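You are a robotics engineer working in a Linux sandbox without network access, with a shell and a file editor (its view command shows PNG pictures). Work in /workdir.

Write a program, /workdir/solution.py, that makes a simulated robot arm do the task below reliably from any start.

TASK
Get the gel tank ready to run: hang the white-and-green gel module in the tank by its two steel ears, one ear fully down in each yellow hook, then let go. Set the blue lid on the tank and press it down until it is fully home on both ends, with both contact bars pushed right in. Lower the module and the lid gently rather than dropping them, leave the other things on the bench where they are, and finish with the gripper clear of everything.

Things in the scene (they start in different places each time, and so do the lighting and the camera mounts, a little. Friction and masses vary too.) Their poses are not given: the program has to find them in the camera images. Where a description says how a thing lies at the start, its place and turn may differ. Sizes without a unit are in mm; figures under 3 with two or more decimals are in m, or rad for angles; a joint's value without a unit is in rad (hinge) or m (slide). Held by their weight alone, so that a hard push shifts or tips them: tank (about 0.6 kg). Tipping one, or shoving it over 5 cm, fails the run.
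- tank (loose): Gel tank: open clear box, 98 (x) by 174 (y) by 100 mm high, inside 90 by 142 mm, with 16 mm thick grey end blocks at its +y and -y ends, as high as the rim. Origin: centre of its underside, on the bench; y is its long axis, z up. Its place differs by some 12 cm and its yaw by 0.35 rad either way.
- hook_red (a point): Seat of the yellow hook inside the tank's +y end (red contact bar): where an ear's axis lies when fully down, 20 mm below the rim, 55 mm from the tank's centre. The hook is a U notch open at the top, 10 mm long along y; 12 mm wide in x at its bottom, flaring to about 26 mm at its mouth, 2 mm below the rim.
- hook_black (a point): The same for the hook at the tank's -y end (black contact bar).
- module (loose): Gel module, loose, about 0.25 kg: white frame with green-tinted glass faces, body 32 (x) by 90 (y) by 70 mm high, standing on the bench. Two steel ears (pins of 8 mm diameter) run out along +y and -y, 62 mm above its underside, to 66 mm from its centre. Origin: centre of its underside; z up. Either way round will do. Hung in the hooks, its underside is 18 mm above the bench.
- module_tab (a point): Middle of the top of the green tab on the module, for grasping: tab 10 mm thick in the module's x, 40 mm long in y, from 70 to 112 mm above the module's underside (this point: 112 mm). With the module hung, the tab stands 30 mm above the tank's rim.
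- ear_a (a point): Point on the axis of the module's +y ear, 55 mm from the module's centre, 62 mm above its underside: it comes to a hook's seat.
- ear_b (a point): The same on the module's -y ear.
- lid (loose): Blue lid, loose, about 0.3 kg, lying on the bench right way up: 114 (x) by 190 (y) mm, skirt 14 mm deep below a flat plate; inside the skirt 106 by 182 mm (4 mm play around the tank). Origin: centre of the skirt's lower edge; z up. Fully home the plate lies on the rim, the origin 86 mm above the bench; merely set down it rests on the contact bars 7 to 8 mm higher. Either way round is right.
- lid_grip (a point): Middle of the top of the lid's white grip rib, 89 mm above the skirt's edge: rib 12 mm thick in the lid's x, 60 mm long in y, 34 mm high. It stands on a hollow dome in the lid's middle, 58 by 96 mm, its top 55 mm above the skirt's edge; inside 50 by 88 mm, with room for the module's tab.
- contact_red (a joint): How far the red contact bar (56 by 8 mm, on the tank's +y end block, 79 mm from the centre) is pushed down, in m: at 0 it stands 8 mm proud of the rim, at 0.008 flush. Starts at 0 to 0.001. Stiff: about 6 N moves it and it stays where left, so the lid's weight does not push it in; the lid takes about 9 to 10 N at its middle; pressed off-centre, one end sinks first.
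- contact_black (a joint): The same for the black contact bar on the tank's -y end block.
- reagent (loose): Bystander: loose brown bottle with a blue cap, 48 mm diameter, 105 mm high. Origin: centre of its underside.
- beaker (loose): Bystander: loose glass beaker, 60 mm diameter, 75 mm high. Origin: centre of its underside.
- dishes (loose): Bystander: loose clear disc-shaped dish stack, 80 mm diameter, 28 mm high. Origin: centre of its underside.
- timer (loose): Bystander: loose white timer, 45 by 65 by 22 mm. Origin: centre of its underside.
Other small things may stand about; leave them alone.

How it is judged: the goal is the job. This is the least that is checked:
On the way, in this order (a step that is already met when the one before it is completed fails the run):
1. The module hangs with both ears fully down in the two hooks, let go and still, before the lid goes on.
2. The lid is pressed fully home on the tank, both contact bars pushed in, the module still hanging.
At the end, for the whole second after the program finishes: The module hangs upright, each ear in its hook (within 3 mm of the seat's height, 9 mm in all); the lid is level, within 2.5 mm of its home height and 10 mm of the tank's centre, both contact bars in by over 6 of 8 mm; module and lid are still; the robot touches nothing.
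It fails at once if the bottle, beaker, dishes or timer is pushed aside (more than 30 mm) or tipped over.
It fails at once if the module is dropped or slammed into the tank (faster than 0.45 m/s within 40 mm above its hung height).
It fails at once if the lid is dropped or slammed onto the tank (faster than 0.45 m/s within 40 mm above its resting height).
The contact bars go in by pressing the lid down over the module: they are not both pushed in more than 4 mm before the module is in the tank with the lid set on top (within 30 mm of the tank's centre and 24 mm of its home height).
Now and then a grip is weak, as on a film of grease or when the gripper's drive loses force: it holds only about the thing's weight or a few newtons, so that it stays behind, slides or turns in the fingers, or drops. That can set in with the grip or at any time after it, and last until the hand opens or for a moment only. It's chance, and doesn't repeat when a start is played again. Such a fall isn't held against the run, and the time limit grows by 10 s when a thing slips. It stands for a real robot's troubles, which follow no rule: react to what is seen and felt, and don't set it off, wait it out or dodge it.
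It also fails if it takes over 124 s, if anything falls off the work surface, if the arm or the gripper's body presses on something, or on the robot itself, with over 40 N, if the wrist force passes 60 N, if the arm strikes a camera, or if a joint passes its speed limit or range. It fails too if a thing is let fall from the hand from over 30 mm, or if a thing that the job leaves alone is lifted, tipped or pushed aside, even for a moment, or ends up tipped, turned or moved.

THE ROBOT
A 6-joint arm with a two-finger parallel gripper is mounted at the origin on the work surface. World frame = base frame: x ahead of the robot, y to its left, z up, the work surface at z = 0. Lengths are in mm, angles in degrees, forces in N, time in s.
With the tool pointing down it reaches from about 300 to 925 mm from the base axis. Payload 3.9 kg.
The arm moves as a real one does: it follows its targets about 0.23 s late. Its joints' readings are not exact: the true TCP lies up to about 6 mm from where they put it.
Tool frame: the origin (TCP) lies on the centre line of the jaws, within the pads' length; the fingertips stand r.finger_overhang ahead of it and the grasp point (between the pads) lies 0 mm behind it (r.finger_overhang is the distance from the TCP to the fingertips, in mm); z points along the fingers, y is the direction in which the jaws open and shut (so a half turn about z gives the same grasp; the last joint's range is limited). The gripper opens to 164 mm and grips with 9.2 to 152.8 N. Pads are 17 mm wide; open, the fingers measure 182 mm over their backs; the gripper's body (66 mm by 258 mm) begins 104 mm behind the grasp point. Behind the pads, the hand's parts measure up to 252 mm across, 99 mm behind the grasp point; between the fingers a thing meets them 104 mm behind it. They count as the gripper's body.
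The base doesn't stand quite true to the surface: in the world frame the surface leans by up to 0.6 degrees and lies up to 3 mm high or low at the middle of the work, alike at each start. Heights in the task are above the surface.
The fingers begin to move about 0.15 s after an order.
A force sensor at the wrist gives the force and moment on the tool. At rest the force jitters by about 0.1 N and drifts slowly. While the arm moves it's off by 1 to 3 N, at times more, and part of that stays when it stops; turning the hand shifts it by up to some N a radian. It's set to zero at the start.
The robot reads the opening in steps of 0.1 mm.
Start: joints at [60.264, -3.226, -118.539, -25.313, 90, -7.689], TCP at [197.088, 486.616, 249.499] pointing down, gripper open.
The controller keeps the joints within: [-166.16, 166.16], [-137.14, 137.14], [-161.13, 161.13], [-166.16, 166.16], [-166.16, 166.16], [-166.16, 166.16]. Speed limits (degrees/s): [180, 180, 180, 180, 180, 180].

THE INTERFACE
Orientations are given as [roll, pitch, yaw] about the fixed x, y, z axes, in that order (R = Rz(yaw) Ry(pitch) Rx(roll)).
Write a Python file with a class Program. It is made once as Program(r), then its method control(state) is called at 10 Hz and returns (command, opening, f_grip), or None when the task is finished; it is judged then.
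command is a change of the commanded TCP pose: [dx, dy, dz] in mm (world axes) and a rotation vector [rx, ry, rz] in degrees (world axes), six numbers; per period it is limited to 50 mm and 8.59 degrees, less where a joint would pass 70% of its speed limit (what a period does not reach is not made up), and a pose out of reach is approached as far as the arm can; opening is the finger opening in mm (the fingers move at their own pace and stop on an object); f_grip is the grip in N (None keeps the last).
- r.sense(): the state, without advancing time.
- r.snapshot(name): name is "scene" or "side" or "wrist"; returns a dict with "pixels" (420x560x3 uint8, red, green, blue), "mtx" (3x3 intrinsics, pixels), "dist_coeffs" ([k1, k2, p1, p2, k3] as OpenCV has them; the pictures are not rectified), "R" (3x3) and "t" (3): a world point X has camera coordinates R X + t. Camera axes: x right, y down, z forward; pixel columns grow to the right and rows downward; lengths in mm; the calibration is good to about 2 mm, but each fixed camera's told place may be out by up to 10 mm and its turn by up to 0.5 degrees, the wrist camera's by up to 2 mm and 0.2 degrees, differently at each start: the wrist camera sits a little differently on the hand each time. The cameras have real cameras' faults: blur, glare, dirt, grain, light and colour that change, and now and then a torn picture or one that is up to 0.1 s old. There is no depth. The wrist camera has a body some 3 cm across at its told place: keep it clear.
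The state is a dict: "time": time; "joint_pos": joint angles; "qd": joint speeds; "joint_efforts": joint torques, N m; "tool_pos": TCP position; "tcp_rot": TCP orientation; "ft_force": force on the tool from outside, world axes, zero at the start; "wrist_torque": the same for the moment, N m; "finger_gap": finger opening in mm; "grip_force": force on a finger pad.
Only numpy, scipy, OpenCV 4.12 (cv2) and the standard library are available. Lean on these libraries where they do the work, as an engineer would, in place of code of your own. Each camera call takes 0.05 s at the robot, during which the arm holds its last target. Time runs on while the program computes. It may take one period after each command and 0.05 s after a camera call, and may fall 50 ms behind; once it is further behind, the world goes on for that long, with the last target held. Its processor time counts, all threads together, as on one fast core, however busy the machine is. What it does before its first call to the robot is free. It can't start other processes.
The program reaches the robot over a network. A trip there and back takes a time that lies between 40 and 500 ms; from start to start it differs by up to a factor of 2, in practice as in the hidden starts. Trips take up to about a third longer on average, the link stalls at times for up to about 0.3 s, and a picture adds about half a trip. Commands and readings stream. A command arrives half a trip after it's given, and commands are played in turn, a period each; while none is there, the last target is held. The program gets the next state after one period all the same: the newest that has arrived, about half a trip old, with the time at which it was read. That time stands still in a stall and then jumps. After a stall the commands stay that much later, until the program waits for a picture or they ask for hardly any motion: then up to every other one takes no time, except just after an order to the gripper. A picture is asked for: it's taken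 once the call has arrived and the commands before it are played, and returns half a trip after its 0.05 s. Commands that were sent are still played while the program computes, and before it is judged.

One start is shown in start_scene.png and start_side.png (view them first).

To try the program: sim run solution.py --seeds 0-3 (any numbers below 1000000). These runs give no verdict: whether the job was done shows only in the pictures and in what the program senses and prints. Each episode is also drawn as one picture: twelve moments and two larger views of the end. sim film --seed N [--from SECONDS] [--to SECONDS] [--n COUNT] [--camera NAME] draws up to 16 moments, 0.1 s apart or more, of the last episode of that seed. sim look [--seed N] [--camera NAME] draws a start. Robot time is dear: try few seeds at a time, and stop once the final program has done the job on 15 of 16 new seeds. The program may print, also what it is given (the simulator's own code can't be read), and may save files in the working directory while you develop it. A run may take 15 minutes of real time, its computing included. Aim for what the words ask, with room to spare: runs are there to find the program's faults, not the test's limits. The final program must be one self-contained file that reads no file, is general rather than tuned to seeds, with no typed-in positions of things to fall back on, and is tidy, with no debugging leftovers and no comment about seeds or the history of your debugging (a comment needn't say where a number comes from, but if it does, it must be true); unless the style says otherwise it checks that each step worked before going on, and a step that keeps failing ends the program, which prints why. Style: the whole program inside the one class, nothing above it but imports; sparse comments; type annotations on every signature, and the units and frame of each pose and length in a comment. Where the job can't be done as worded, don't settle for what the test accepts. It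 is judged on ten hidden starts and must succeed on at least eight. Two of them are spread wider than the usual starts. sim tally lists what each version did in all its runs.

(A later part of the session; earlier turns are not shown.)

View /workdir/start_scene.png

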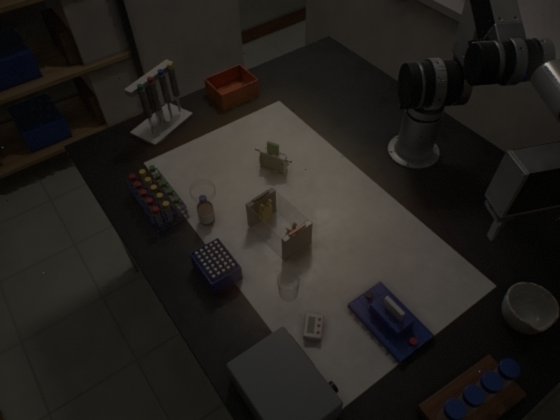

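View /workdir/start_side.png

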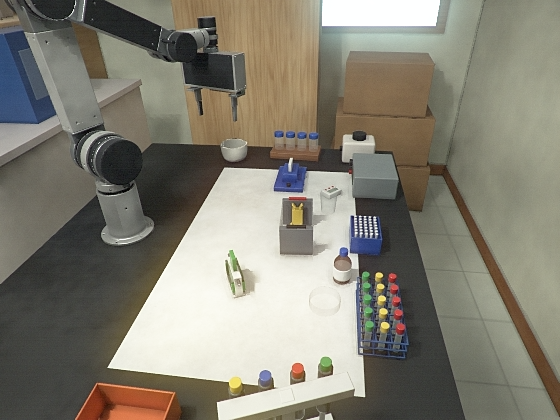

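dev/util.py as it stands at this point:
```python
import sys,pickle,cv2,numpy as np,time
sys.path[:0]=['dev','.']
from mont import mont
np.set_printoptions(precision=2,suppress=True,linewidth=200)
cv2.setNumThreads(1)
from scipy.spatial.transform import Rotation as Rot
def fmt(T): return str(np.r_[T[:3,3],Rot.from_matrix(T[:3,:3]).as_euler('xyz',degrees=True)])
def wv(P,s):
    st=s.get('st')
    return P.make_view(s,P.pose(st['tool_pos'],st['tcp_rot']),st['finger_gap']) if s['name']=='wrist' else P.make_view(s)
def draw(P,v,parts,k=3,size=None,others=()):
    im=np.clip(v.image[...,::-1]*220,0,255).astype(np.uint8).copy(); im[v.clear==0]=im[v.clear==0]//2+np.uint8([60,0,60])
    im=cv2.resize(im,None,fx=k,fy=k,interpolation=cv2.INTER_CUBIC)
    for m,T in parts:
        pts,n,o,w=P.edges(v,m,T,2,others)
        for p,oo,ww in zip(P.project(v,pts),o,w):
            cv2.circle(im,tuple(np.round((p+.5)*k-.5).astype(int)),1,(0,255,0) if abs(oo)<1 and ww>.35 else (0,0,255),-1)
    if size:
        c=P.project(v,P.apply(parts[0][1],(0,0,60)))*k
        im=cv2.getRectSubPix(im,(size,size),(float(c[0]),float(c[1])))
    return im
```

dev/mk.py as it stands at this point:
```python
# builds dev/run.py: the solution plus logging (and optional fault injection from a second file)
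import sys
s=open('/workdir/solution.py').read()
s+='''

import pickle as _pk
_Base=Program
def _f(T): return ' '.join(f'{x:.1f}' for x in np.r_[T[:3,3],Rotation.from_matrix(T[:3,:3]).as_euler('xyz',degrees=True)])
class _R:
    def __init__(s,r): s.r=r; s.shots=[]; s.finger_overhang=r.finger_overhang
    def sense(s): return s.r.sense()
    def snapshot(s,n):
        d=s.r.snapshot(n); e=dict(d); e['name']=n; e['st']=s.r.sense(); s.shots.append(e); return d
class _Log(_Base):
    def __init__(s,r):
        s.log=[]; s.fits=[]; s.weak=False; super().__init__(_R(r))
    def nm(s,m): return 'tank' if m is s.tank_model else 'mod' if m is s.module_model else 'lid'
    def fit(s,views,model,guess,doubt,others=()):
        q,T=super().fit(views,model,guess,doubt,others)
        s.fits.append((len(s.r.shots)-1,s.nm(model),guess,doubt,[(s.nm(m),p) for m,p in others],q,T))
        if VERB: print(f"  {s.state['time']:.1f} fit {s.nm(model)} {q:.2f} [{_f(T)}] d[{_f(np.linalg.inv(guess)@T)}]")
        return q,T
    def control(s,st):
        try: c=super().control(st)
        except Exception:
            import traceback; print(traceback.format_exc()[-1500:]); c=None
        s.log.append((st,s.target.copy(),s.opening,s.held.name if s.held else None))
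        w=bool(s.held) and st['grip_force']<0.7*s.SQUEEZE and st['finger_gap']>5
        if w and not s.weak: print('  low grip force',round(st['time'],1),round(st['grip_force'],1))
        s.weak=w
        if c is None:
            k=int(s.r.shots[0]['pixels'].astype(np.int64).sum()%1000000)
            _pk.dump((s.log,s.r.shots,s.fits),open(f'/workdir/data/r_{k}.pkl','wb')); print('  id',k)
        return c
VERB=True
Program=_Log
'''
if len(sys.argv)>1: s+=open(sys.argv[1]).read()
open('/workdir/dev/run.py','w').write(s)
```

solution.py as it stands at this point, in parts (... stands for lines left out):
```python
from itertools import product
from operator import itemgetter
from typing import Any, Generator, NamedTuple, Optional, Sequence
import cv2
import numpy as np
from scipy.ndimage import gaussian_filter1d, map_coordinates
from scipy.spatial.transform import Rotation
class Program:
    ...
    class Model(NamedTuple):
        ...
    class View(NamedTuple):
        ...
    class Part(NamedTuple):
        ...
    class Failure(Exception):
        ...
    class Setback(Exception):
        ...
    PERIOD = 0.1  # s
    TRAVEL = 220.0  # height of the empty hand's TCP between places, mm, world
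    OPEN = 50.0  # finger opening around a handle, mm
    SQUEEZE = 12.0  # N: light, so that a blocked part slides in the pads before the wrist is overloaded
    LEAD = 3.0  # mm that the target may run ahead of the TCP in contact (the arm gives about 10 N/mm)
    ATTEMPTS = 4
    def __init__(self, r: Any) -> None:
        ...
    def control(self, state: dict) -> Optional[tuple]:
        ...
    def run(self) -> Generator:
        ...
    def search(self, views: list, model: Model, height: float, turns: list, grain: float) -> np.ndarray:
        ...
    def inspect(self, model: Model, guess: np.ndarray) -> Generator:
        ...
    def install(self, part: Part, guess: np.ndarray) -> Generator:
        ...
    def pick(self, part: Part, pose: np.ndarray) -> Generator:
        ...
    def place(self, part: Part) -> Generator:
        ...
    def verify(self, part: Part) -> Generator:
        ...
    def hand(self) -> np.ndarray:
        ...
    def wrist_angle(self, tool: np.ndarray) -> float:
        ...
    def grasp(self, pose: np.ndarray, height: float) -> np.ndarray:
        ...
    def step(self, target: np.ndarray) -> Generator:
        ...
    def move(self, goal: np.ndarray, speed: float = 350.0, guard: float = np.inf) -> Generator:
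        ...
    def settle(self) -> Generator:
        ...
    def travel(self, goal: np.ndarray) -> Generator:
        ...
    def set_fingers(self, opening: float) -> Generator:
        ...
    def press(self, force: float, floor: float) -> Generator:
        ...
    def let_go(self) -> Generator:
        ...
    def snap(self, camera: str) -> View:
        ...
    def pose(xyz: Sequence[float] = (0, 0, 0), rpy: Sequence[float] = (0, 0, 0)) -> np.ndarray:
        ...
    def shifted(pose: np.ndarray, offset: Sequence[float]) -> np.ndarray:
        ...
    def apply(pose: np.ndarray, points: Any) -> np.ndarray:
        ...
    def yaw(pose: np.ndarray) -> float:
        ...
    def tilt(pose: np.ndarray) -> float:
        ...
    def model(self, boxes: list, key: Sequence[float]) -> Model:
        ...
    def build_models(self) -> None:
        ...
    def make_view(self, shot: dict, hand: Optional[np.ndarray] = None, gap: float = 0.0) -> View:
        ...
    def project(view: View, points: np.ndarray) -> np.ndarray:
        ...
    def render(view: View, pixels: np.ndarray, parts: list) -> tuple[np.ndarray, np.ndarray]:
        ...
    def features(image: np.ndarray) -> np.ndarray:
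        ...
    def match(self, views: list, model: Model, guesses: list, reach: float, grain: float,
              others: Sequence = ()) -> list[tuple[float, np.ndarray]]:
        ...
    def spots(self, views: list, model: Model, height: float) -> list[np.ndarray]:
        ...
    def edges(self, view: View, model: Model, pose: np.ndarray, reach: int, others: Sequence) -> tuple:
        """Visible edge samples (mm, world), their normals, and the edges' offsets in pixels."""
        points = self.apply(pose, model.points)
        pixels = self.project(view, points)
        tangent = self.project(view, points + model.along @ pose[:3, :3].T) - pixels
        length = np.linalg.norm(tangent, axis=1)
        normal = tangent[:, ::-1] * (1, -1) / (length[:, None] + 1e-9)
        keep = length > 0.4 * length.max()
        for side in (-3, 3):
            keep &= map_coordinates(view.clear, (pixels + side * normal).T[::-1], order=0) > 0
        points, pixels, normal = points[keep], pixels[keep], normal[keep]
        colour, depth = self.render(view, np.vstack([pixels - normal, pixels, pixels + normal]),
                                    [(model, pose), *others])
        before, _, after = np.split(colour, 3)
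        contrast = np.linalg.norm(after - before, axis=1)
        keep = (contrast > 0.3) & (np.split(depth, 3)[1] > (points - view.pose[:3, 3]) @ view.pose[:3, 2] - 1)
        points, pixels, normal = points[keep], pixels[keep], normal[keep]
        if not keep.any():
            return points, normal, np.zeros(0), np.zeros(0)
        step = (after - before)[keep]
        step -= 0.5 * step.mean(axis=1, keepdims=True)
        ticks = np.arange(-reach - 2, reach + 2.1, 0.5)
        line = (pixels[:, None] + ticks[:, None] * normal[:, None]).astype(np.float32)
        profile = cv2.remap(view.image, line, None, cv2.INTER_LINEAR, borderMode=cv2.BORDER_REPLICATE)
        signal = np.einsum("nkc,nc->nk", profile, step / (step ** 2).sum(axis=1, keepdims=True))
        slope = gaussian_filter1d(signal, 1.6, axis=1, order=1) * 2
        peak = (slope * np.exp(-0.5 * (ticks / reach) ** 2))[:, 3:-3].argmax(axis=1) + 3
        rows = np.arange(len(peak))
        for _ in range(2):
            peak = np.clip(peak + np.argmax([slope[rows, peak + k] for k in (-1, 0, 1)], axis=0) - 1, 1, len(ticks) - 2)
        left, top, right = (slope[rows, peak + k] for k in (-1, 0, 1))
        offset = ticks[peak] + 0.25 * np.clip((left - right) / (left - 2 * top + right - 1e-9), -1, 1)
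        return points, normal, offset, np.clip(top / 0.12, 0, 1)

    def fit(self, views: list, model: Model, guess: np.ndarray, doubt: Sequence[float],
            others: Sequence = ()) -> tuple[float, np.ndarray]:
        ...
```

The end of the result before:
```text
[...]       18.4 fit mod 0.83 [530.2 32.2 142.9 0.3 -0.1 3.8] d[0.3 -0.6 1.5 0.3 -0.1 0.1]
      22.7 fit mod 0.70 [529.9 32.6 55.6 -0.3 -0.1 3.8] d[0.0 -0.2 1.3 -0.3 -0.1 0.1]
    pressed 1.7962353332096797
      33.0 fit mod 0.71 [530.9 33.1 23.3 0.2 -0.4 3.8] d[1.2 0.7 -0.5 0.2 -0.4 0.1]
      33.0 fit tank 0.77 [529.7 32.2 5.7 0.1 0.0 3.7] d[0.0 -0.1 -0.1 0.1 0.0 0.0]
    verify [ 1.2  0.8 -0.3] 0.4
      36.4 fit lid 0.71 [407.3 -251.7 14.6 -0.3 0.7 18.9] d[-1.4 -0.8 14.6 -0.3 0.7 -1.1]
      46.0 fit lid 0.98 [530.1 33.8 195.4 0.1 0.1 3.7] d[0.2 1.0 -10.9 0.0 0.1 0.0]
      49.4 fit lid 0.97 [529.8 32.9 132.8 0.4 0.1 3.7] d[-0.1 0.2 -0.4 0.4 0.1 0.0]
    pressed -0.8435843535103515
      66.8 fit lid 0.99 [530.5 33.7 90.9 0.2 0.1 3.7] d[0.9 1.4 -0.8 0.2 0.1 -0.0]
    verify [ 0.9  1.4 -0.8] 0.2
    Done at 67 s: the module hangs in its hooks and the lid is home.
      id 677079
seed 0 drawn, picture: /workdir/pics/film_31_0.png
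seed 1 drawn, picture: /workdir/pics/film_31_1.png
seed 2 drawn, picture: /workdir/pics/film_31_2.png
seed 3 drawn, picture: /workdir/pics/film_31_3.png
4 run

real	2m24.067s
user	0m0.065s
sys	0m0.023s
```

```bash
cd /workdir; cat > dev/show.py <<'E'
from util import *
from solution import Program
P=Program(None); M=dict(tank=P.tank_model,mod=P.module_model,lid=P.lid_model)
ims=[]
for a in sys.argv[1:]:
    k,_,sel=a.partition(':')
    log,sh,fits=pickle.load(open(f'data/r_{k}.pkl','rb'))
    for j,(i,n,g,d,o,q,T) in enumerate(fits):
        if sel and str(j) not in sel.split(','): continue
        im=draw(P,wv(P,sh[i]),[(M[n],T)],2,others=[(M[a],b) for a,b in o])[:580,280:960].copy()
        cv2.putText(im,f'{k}:{j} {n} {q:.2f}',(5,20),0,.6,(0,255,255),2); ims.append(im)
mont(ims,min(3,len(ims)),'dev/a.png')
E
python3 dev/show.py 677079:1,5,6 335273:5 888800:5 212918:3
python3 - <<'E'
import pickle,numpy as np
np.set_printoptions(precision=1,suppress=True,linewidth=200)
for k,a,b in [(212918,27,31),(212918,55,59),(888800,23,26.5)]:
    log,sh,fits=pickle.load(open(f'data/r_{k}.pkl','rb'))
    print(k)
    for s,T,o,h in log:
        if a<s['time']<b: print(f"{s['time']:.2f} {T[2,3]:.2f} {s['tool_pos'][2]:.2f}",s['ft_force'],s['finger_gap'].__round__(1))
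log,sh,fits=pickle.load(open(f'data/r_212918.pkl','rb'))
for s,T,o,h in log[::5]:
    if 59<s['time']<68: print(f"{s['time']:.2f} {T[2,3]:.2f} {s['tool_pos'][2]:.2f}",s['ft_force'],s['finger_gap'].__round__(1))
E
```

View /workdir/dev/a.png

```text
212918
27.08 111.38 114.38 [-0.3 -0.7 -3.1] 10.0
27.21 111.36 114.36 [-0.3 -0.8 -3.1] 10.0
27.29 111.30 114.30 [-0.4 -0.7 -3. ] 10.0
27.39 111.00 114.00 [-0.6 -0.6 -3.1] 10.0
27.45 110.82 113.82 [-0.5 -0.7 -3.1] 10.0
27.55 110.43 113.43 [-0.4 -0.8 -2.9] 10.0
27.67 109.87 112.87 [-0.2 -0.6 -2.8] 10.0
27.77 109.40 112.40 [-0.2 -0.5 -3.1] 10.0
27.88 109.11 112.11 [-0.3 -0.5 -2.7] 10.0
28.01 109.11 112.14 [-0.4 -0.3 -1.7] 10.0
28.11 109.10 112.10 [-0.9 -0.3 -0.2] 10.0
28.12 109.08 112.08 [-0.9 -0.3 -0.1] 10.0
28.23 111.45 112.05 [-1.1 -0.4  2.1] 10.0
28.30 111.45 112.04 [-2.1 -0.3  4.2] 10.0
28.38 111.45 111.95 [-2.8 -0.4  7.4] 10.0
28.59 111.45 111.92 [-4.2 -0.6 12.9] 10.0
28.64 111.45 111.86 [-5.1 -0.8 14.8] 10.0
28.69 111.45 111.81 [-6.  -0.7 16.1] 10.0
28.79 111.45 111.86 [-6.8 -0.7 17.4] 10.1
29.01 111.45 111.95 [1.2 0.7 9.1] 10.0
29.11 111.45 111.97 [ 2.9 -0.4  6.8] 10.0
29.21 111.45 111.99 [ 2.6 -0.7  6.4] 10.0
29.31 111.45 111.97 [ 2.6 -0.6  6. ] 10.0
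29.32 111.45 111.99 [ 2.7 -0.6  5.8] 10.0
29.38 111.45 111.98 [ 2.6 -0.5  6. ] 10.0
29.48 111.45 112.03 [ 2.6 -0.5  5.9] 10.0
29.69 111.45 112.03 [ 2.5 -0.6  5.9] 10.0
29.79 111.45 111.98 [ 2.4 -0.6  5.9] 10.0
29.83 111.45 111.98 [ 1.4 -0.5  2.5] 10.1
29.91 111.45 111.38 [-0.6 -0.4 -0.7] 17.0
30.08 111.45 111.30 [-0.3 -0.5 -0. ] 42.0
30.19 114.78 111.45 [-0.3 -0.4 -0. ] 49.2
30.29 123.11 111.58 [-0.2 -0.3  0.1] 49.9
30.34 133.95 111.63 [-0.2 -0.4  0.2] 49.9
30.43 144.78 111.74 [-0.2 -0.4  0.1] 50.0
30.55 153.11 111.88 [-0.1 -0.3  0. ] 50.0
30.63 156.45 111.96 [-0.4 -0.4  0. ] 50.0
30.63 159.97 111.96 [-0.4 -0.4  0. ] 50.0
30.86 169.05 112.07 [-0.3 -0.5 -0.2] 50.0
30.93 181.46 112.77 [-0.3 -0.7 -0.4] 50.0
212918
55.02 178.43 181.43 [-0.2 -0.1 -3.2] 11.9
55.12 177.97 180.97 [-0.3 -0.2 -3.2] 11.9
55.23 177.48 180.48 [-0.2 -0.2 -3. ] 11.9
55.31 177.11 180.11 [-0.3  0.  -2.9] 11.9
55.41 176.78 179.78 [-0.1  0.1 -3.2] 11.9
55.53 176.58 179.58 [-0.  -0.  -3.1] 11.9
55.58 176.53 179.53 [-0.   0.1 -3.1] 11.9
55.64 176.48 179.48 [-0.1 -0.1 -3.2] 11.9
55.74 176.38 179.38 [-0.2  0.1 -3.1] 11.9
55.86 176.13 179.13 [-0.1  0.  -2.6] 11.9
56.02 175.53 178.47 [-0.4 -0.2 -3. ] 11.9
56.10 175.15 178.15 [-0.2 -0.2 -2.9] 11.9
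56.20 174.77 177.77 [-0.1  0.1 -3. ] 11.9
56.28 174.53 177.53 [-0.2  0.1 -3.3] 11.9
56.38 174.36 177.36 [ 0.1  0.  -3.1] 11.9
56.52 174.12 177.12 [ 0.   0.1 -3.3] 11.9
56.60 174.02 177.02 [-0.2  0.1 -3.1] 11.9
56.67 173.87 176.87 [-0.1  0.2 -3.2] 11.9
56.83 173.27 176.24 [ 0.   0.  -3.3] 11.9
56.93 172.86 175.86 [ 0.1  0.  -3.4] 11.9
56.98 172.66 175.66 [ 0.1 -0.1 -3.3] 11.9
57.08 172.35 175.35 [ 0.1 -0.1 -3.1] 11.9
57.23 172.04 175.04 [-0.  -0.1 -3.4] 11.9
57.28 171.90 174.90 [-0.  -0.3 -3.3] 11.9
57.38 171.75 174.75 [ 0.1 -0.2 -3.2] 11.9
57.51 171.49 174.49 [-0.   0.1 -2.9] 11.9
57.61 171.08 174.08 [-0.   0.  -3.3] 11.9
57.73 170.80 173.80 [-0.6 -0.3 -1.7] 11.9
57.79 170.75 173.75 [-0.9 -0.5  0.1] 11.9
57.92 170.71 173.71 [-2.6  0.1  4.7] 11.9
57.97 170.69 173.69 [-3.2  0.3  5.9] 11.9
58.07 170.66 173.66 [-3.4  0.7  6.8] 11.9
58.20 170.54 173.54 [-3.5  1.3  7.5] 11.9
58.30 170.40 173.40 [-3.5  1.4  8. ] 11.9
58.43 170.00 173.00 [-3.4  1.1  8. ] 11.9
58.48 169.85 172.85 [-3.4  1.2  7.8] 11.9
58.58 169.69 172.69 [-3.3  1.4  8. ] 11.9
58.73 169.58 172.58 [-3.4  1.2  7.9] 11.9
58.83 169.49 172.49 [-3.3  1.4  7.9] 11.9
58.92 169.46 172.46 [-3.5  1.4  7.8] 11.9
58.99 169.38 172.38 [-3.3  1.2  7.9] 11.9
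888800
23.05 115.13 115.91 [-0.2  0.1 -2.2] 10.0
23.15 114.53 115.81 [-0.   0.2 -2.3] 10.0
23.24 113.93 115.77 [-0.1  0.1 -2.3] 10.0
23.34 113.33 115.77 [-0.   0.2 -2.4] 10.0
23.46 112.73 115.73 [-0.1  0.2 -2.2] 10.0
23.54 112.73 115.73 [-0.1  0.3 -2.2] 10.0
23.62 112.69 115.69 [-0.   0.1 -2.3] 10.0
23.72 112.42 115.42 [-0.3  0.2 -2.1] 10.0
23.82 111.96 114.96 [ 0.1  0.1 -2.4] 10.0
23.93 111.36 114.33 [ 0.1  0.1 -2.6] 10.0
24.04 110.77 113.77 [-0.2  0.3 -2.7] 10.0
24.06 110.73 113.73 [-0.2  0.2 -2.9] 10.0
24.06 110.73 113.73 [-0.2  0.2 -2.9] 10.0
24.35 110.13 113.09 [ 0.   0.2 -1.9] 10.0
24.44 109.95 112.95 [-0.7  0.2 -0. ] 10.0
24.50 109.95 112.96 [-0.9 -0.   0.7] 10.0
24.66 112.25 112.85 [-2.5  0.4  6.7] 10.0
24.73 112.25 112.83 [-3.6  0.1  9.7] 10.0
24.83 112.25 112.79 [-4.1  0.2 12.2] 10.0
24.92 112.25 112.77 [-4.8  0.  14.8] 10.0
25.02 112.25 112.71 [-6.6 -0.5 18.6] 10.0
25.10 112.25 112.69 [-7.9 -0.9 20.6] 10.0
25.25 112.25 112.77 [-2.1 -0.2 14.8] 10.0
25.35 112.25 112.85 [2.2 0.1 7.8] 10.0
25.43 112.25 112.87 [2.3 0.1 6.9] 10.0
25.55 112.25 112.85 [ 2.2 -0.1  6.4] 10.0
25.63 112.25 112.87 [ 2.1 -0.1  6.3] 10.0
25.76 112.25 112.86 [2.  0.1 6.4] 10.0
25.78 112.25 112.87 [2.1 0.1 6.4] 10.0
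25.78 112.25 112.87 [2.1 0.1 6.4] 10.0
26.05 112.25 112.40 [-0.4  0.2  0. ] 14.0
26.16 112.25 112.22 [ 0.  0. -0.] 28.4
26.25 112.25 112.21 [-0.   0.1  0.1] 42.0
26.35 112.25 112.31 [-0.1  0.1  0.1] 49.0
26.45 115.58 112.43 [-0.2  0.   0.1] 49.9
59.04 169.32 172.32 [-3.4  1.3  7.9] 11.9
59.58 168.37 171.37 [-3.1  1.3  8. ] 11.9
60.12 167.64 170.64 [-3.6  1.5  8. ] 11.9
60.61 167.00 170.00 [-3.3  1.3  8. ] 11.9
61.12 166.14 169.14 [-3.6  1.1  7.9] 11.9
61.57 165.65 168.65 [-3.3  1.1  8. ] 11.9
62.04 164.85 167.85 [-3.3  1.2  7.9] 11.9
62.58 164.10 167.10 [-3.3  1.4  8.2] 11.9
63.08 163.43 166.43 [-3.2  1.4  8.1] 11.9
63.52 162.94 165.94 [-3.7 -0.3  9.6] 11.9
64.10 162.81 165.88 [-5.5  0.5 14.6] 12.0
64.62 162.81 165.87 [-6.   0.5 16.3] 12.0
65.12 162.81 165.84 [-6.4  0.5 16.8] 12.0
65.61 165.23 165.83 [-6.5  0.5 17. ] 12.0
66.10 165.23 165.82 [-4.5  0.5 16.4] 12.0
66.59 165.23 165.83 [ 3.  -0.5  6.1] 11.9
67.12 165.23 165.86 [ 3.1 -0.5  6. ] 11.9
67.61 168.56 165.36 [-0.  -0.2  0.1] 49.8
```

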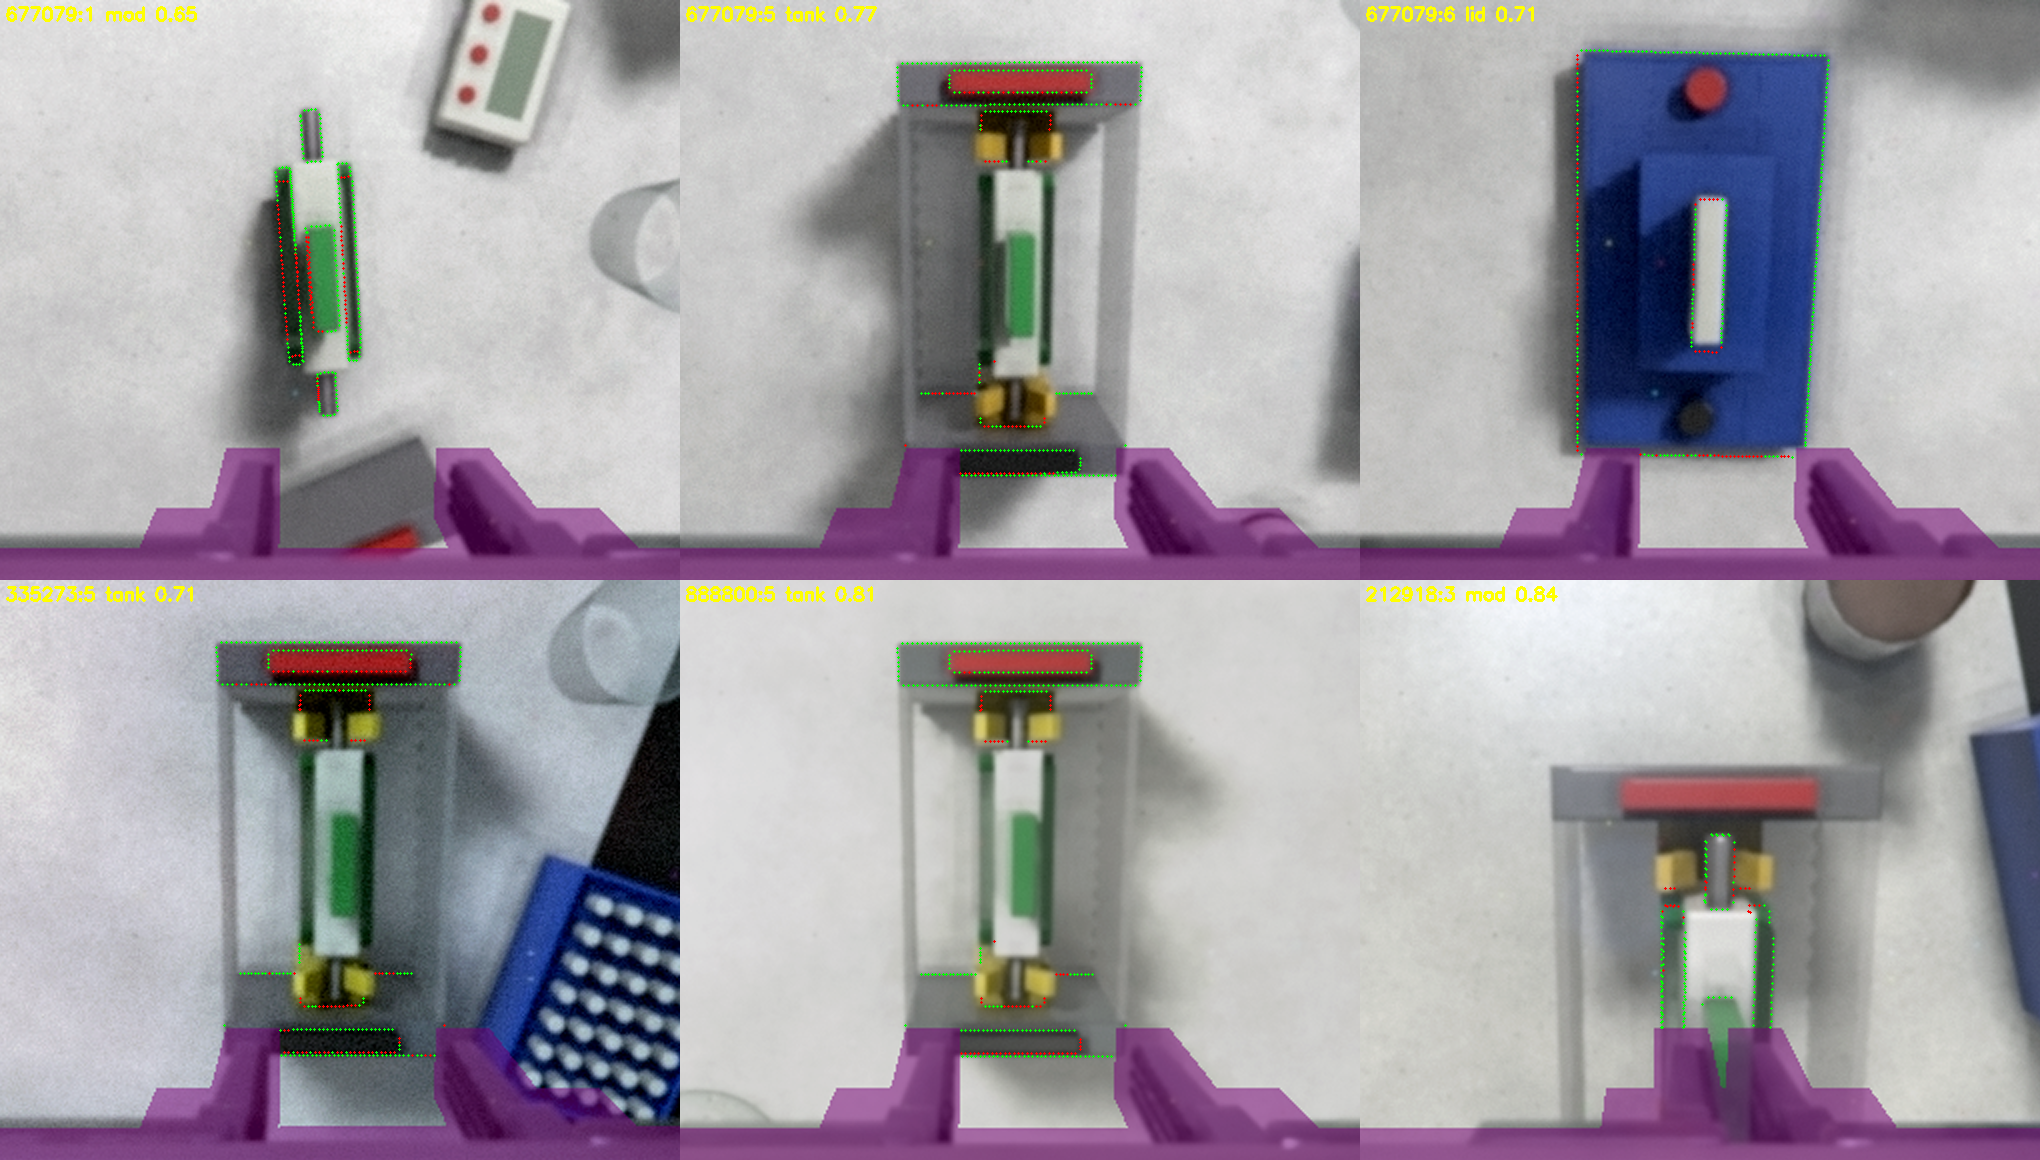

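```bash
cd /workdir; python3 - <<'E'
s=open('solution.py').read()
a="        step -= 0.5 * step.mean(axis=1, keepdims=True)\n"
b='''        # The more an edge shows in hue, the less its brightness counts: shadows have edges too.
        grey = step.mean(axis=1, keepdims=True)
        step -= grey * np.minimum(np.linalg.norm(step - grey, axis=1, keepdims=True) / 0.38, 0.95)
'''
assert a in s; s=s.replace(a,b)
open('solution.py','w').write(s)
E
cat > dev/refit.py <<'E'
from util import *
from solution import Program
P=Program(None); M=dict(tank=P.tank_model,mod=P.module_model,lid=P.lid_model)
for k in sys.argv[1:]:
    log,sh,fits=pickle.load(open(f'data/r_{k}.pkl','rb'))
    for j,(i,n,g,d,o,q,T) in enumerate(fits):
        q2,T2=P.fit([wv(P,sh[i])],M[n],g,d,[(M[a],b) for a,b in o])
        print(k,j,n,f'{q:.2f}->{q2:.2f}',fmt(T2),fmt(np.linalg.inv(T)@T2))
E
python3 dev/refit.py 677079 335273 888800 212918
cat > dev/inj1.py <<'E'
class _Inj(_Log):
    def run(s):
        s.k=None
        try: yield from super().run()
        except StopAsyncIteration: pass
        s.held=None; s.opening=164
        at=s.target.copy()
        for i in range(6): yield from s.step(s.target)
        yield from s.travel(s.grasp(s.pose((at[0,3],at[1,3],0),(0,0,0)),320)@s.pose((-20,0,0)))
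        s.snap('wrist'); s.snap('scene'); s.snap('side')
    def step(s,t):
        yield from super().step(t)
        if s.k is None: s.k=int(s.r.shots[0]['pixels'].astype(np.int64).sum()%100000) if s.r.shots else None
        if s.held and t[2,3]>215:
            d=np.linalg.norm(t[:2,3]-s.tank[:2,3])
            if d<{88800:500,35273:120,12918:230,77079:60,80451:20,11123:170}[s.k]:
                s.opening=11.5; h=s.held; s.held=None
                for i in range(5):
                    yield from _Log.step(s,s.shifted(s.target,np.r_[(s.tank[:2,3]-s.target[:2,3])*.04,0]))
                raise StopAsyncIteration
VERB=False
Program=_Inj
E
python3 dev/mk.py dev/inj1.py; sim run dev/run.py --seeds 0-5
python3 - <<'E'
import sys,glob,os; sys.path.insert(0,'dev')
from util import *
ims=[]
for f in sorted(glob.glob('data/r_*.pkl'),key=os.path.getmtime)[-6:]:
    log,sh,fits=pickle.load(open(f,'rb')); print(f); pickle.dump((log,sh,fits),open(f.replace('r_','drop_'),'wb'))
    ims+=[s['pixels'][...,::-1] for s in sh[-3:-1]]
mont(ims,4,'dev/a.png')
E
```

View /workdir/dev/a.png

```text
677079 0 tank 0.74->0.76 [529.53  32.37   5.85   0.37   0.14   3.65] [-0.18  0.05  0.05  0.05  0.08 -0.03]
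677079 1 mod 0.65->0.64 [552.61 228.26   5.16   0.21  -0.01 -16.04] [ 0.03 -0.   -0.11  0.   -0.01  0.02]
677079 2 mod 0.83->0.83 [530.25  32.14 142.61   0.39  -0.06   3.82] [ 0.01 -0.06 -0.26  0.05  0.01  0.  ]
677079 3 mod 0.70->0.76 [529.87  33.53  55.22   0.5   -0.05   3.78] [-0.    0.9  -0.42  0.76  0.01 -0.04]
677079 4 mod 0.71->0.75 [530.85  32.96  23.99   0.08  -0.42   3.75] [-0.02 -0.12  0.65 -0.09 -0.03 -0.05]
677079 5 tank 0.77->0.75 [529.71  32.19   5.68   0.13   0.03   3.66] [-0.02 -0.03  0.01 -0.    0.   -0.03]
677079 6 lid 0.71->0.96 [ 408.63 -249.55    4.47   -0.02   -0.01   18.99] [  2.12   1.63 -10.09   0.27  -0.74   0.07]
677079 7 lid 0.98->0.99 [530.06  33.73 195.22   0.11   0.1    3.68] [ 0.01 -0.02 -0.19 -0.    0.02 -0.01]
677079 8 lid 0.97->0.99 [529.81  32.85 132.68   0.39   0.08   3.68] [-0.01 -0.03 -0.15 -0.06  0.02 -0.02]
677079 9 lid 0.99->0.99 [530.51  33.63  90.79   0.16   0.06   3.66] [ 0.01 -0.04 -0.11 -0.02 -0.08  0.01]
335273 0 tank 0.70->0.69 [621.95  52.75   5.07   0.33   0.14  18.45] [-0.49  0.05  0.04  0.03  0.23 -0.01]
335273 1 mod 0.88->0.88 [465.79 185.37   5.43   0.08   0.2   -9.68] [ 0.    0.    0.03  0.   -0.    0.  ]
335273 2 mod 0.88->0.89 [621.69  52.79 141.69   0.77  -0.24  18.61] [ 0.01 -0.23 -0.37  0.04  0.02  0.02]
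335273 3 mod 0.82->0.80 [622.82  53.9   53.73   0.46  -0.24  18.58] [ 0.01  0.2  -0.3   0.24  0.01  0.07]
335273 4 mod 0.77->0.79 [623.71  54.05  23.75   0.2   -0.31  18.46] [-0.03 -0.36  0.12 -0.2  -0.01  0.04]
335273 5 tank 0.71->0.69 [622.14  52.73   5.23   0.16   0.03  18.38] [-0.25 -0.03 -0.01 -0.02  0.06 -0.07]
335273 6 lid 0.86->0.98 [ 533.04 -310.      4.28   -0.09   -0.62    7.13] [-0.06  0.02 -0.1   0.04  0.02 -0.02]
335273 7 lid 0.89->0.92 [621.67  52.47 203.9    0.32  -0.24  18.45] [ 0.01 -0.1   0.14 -0.24  0.02  0.04]
335273 8 lid 0.90->0.96 [622.76  53.99 133.06   0.39  -0.28  18.46] [ 0.04 -0.1   0.13 -0.29 -0.03  0.04]
335273 9 lid 0.94->0.99 [623.73  54.46  90.56   0.03  -0.73  18.51] [ 0.01 -0.04  0.13 -0.01  0.04  0.04]
888800 0 tank 0.81->0.83 [487.18  18.68   5.49   0.26   0.09 -19.03] [-0.31  0.02  0.03  0.02  0.13 -0.04]
888800 1 mod 0.76->0.75 [493.08 293.02   7.82   0.21  -0.11  12.32] [-0.01 -0.    0.    0.01  0.   -0.02]
888800 2 mod 0.88->0.90 [487.97  18.79 141.96   0.57  -0.23 -19.05] [ 0.01 -0.12 -0.87  0.23  0.02 -0.04]
888800 3 mod 0.84->0.85 [488.4   19.69  54.71   0.76  -0.27 -18.89] [-0.    0.2   0.09  0.1   0.    0.04]
888800 4 mod 0.80->0.87 [488.33  19.37  25.67   0.07   0.09 -18.91] [-0.01 -0.18  0.59 -0.13 -0.05  0.03]
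888800 5 tank 0.81->0.78 [487.28  18.48   5.42   0.09   0.04 -19.01] [-0.12  0.01 -0.01  0.01  0.02 -0.04]
888800 6 lid 0.81->0.92 [ 473.81 -314.52    4.67   -0.08   -0.36  -13.21] [-0.02  0.04 -0.22  0.07  0.09 -0.05]
888800 7 lid 0.96->0.97 [487.93  17.88 203.32   0.36  -0.07 -18.93] [-0.07  0.11  0.08  0.2   0.06 -0.  ]
888800 8 lid 0.97->0.97 [487.92  19.11 133.36   0.39  -0.1  -18.92] [-0.07  0.09  0.17  0.14  0.06 -0.  ]
888800 9 lid 0.92->0.92 [488.38  19.56  90.47   0.05  -0.17 -18.9 ] [-0.02 -0.03  0.12  0.01  0.11  0.01]
212918 0 tank 0.74->0.75 [605.98  18.43   4.19   0.32   0.11 -16.09] [-0.34  0.14  0.03  0.07  0.13 -0.03]
212918 1 mod 0.84->0.82 [465.09 408.44   7.72   0.17  -0.12 -22.07] [ 0.01  0.03 -0.14  0.01  0.    0.  ]
212918 2 mod 0.92->0.89 [606.82  18.28 140.62   0.49  -0.13 -16.05] [ 0.01 -0.03 -0.37  0.09  0.01 -0.01]
212918 3 mod 0.84->0.77 [606.78  19.3   53.74   0.42  -0.11 -16.05] [ 0.    0.36 -0.27  0.34  0.01 -0.01]
212918 4 mod 0.77->0.79 [608.47  19.39  24.79   0.85  -0.5  -16.01] [-0.02 -0.26  0.41 -0.17 -0.01 -0.04]
212918 5 tank 0.72->0.69 [606.17  18.17   4.22   0.11   0.02 -16.13] [-0.17  0.01  0.01 -0.01  0.04 -0.04]
212918 6 lid 0.99->1.00 [ 486.82 -251.4     3.55   -0.14   -0.31  -17.18] [-0.    0.08  0.16  0.01 -0.02  0.03]
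212918 7 lid 0.89->0.99 [607.16  17.74 203.33   0.84  -0.23 -16.14] [ 0.02  0.12 -0.19  0.13 -0.07  0.01]
212918 8 lid 0.95->0.99 [607.06  19.43 131.59   0.71  -0.24 -16.09] [ 0.04  0.12 -0.19  0.06 -0.09  0.04]
212918 9 lid 0.95->0.99 [608.04  19.68  90.01   0.17  -0.32 -16.16] [ 0.02  0.09  0.1   0.07 -0.05  0.03]
seed 0: ran (19.61 s, 1.11 s of it while the program computed)
  peaks (forces smoothed over 0.04 s; joint_speed as a share of its limit): {'wrist_N': 3.61, 'joint_speed': 0.28}
  printed:
      id 888800
seed 1: ran (21.91 s, 1.13 s of it while the program computed)
  peaks (forces smoothed over 0.04 s; joint_speed as a share of its limit): {'wrist_N': 3.18, 'joint_speed': 0.33}
  printed:
      id 335273
seed 2: ran (24.02 s, 1.05 s of it while the program computed)
  peaks (forces smoothed over 0.04 s; joint_speed as a share of its limit): {'wrist_N': 4.34, 'joint_speed': 0.24}
  printed:
      id 212918
seed 3: ran (22.58 s, 1.06 s of it while the program computed)
  peaks (forces smoothed over 0.04 s; joint_speed as a share of its limit): {'wrist_N': 3.25, 'joint_speed': 0.31}
  printed:
      id 677079
seed 4: ran (23.42 s, 1.15 s of it while the program computed)
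  peaks (forces smoothed over 0.04 s; joint_speed as a share of its limit): {'wrist_N': 3.95, 'joint_speed': 0.27}
  printed:
      id 580451
seed 5: ran (24.32 s, 1.07 s of it while the program computed)
  peaks (forces smoothed over 0.04 s; joint_speed as a share of its limit): {'wrist_N': 2.98, 'joint_speed': 0.28}
  printed:
      id 511123
seed 0 drawn, picture: /workdir/pics/film_37_0.png
seed 1 drawn, picture: /workdir/pics/film_37_1.png
seed 2 drawn, picture: /workdir/pics/film_37_2.png
seed 3 drawn, picture: /workdir/pics/film_37_3.png
seed 4 drawn, picture: /workdir/pics/film_37_4.png
seed 5 drawn, picture: /workdir/pics/film_37_5.png
6 run
data/r_888800.pkl
data/r_335273.pkl
data/r_212918.pkl
data/r_677079.pkl
data/r_511123.pkl
data/r_580451.pkl
```

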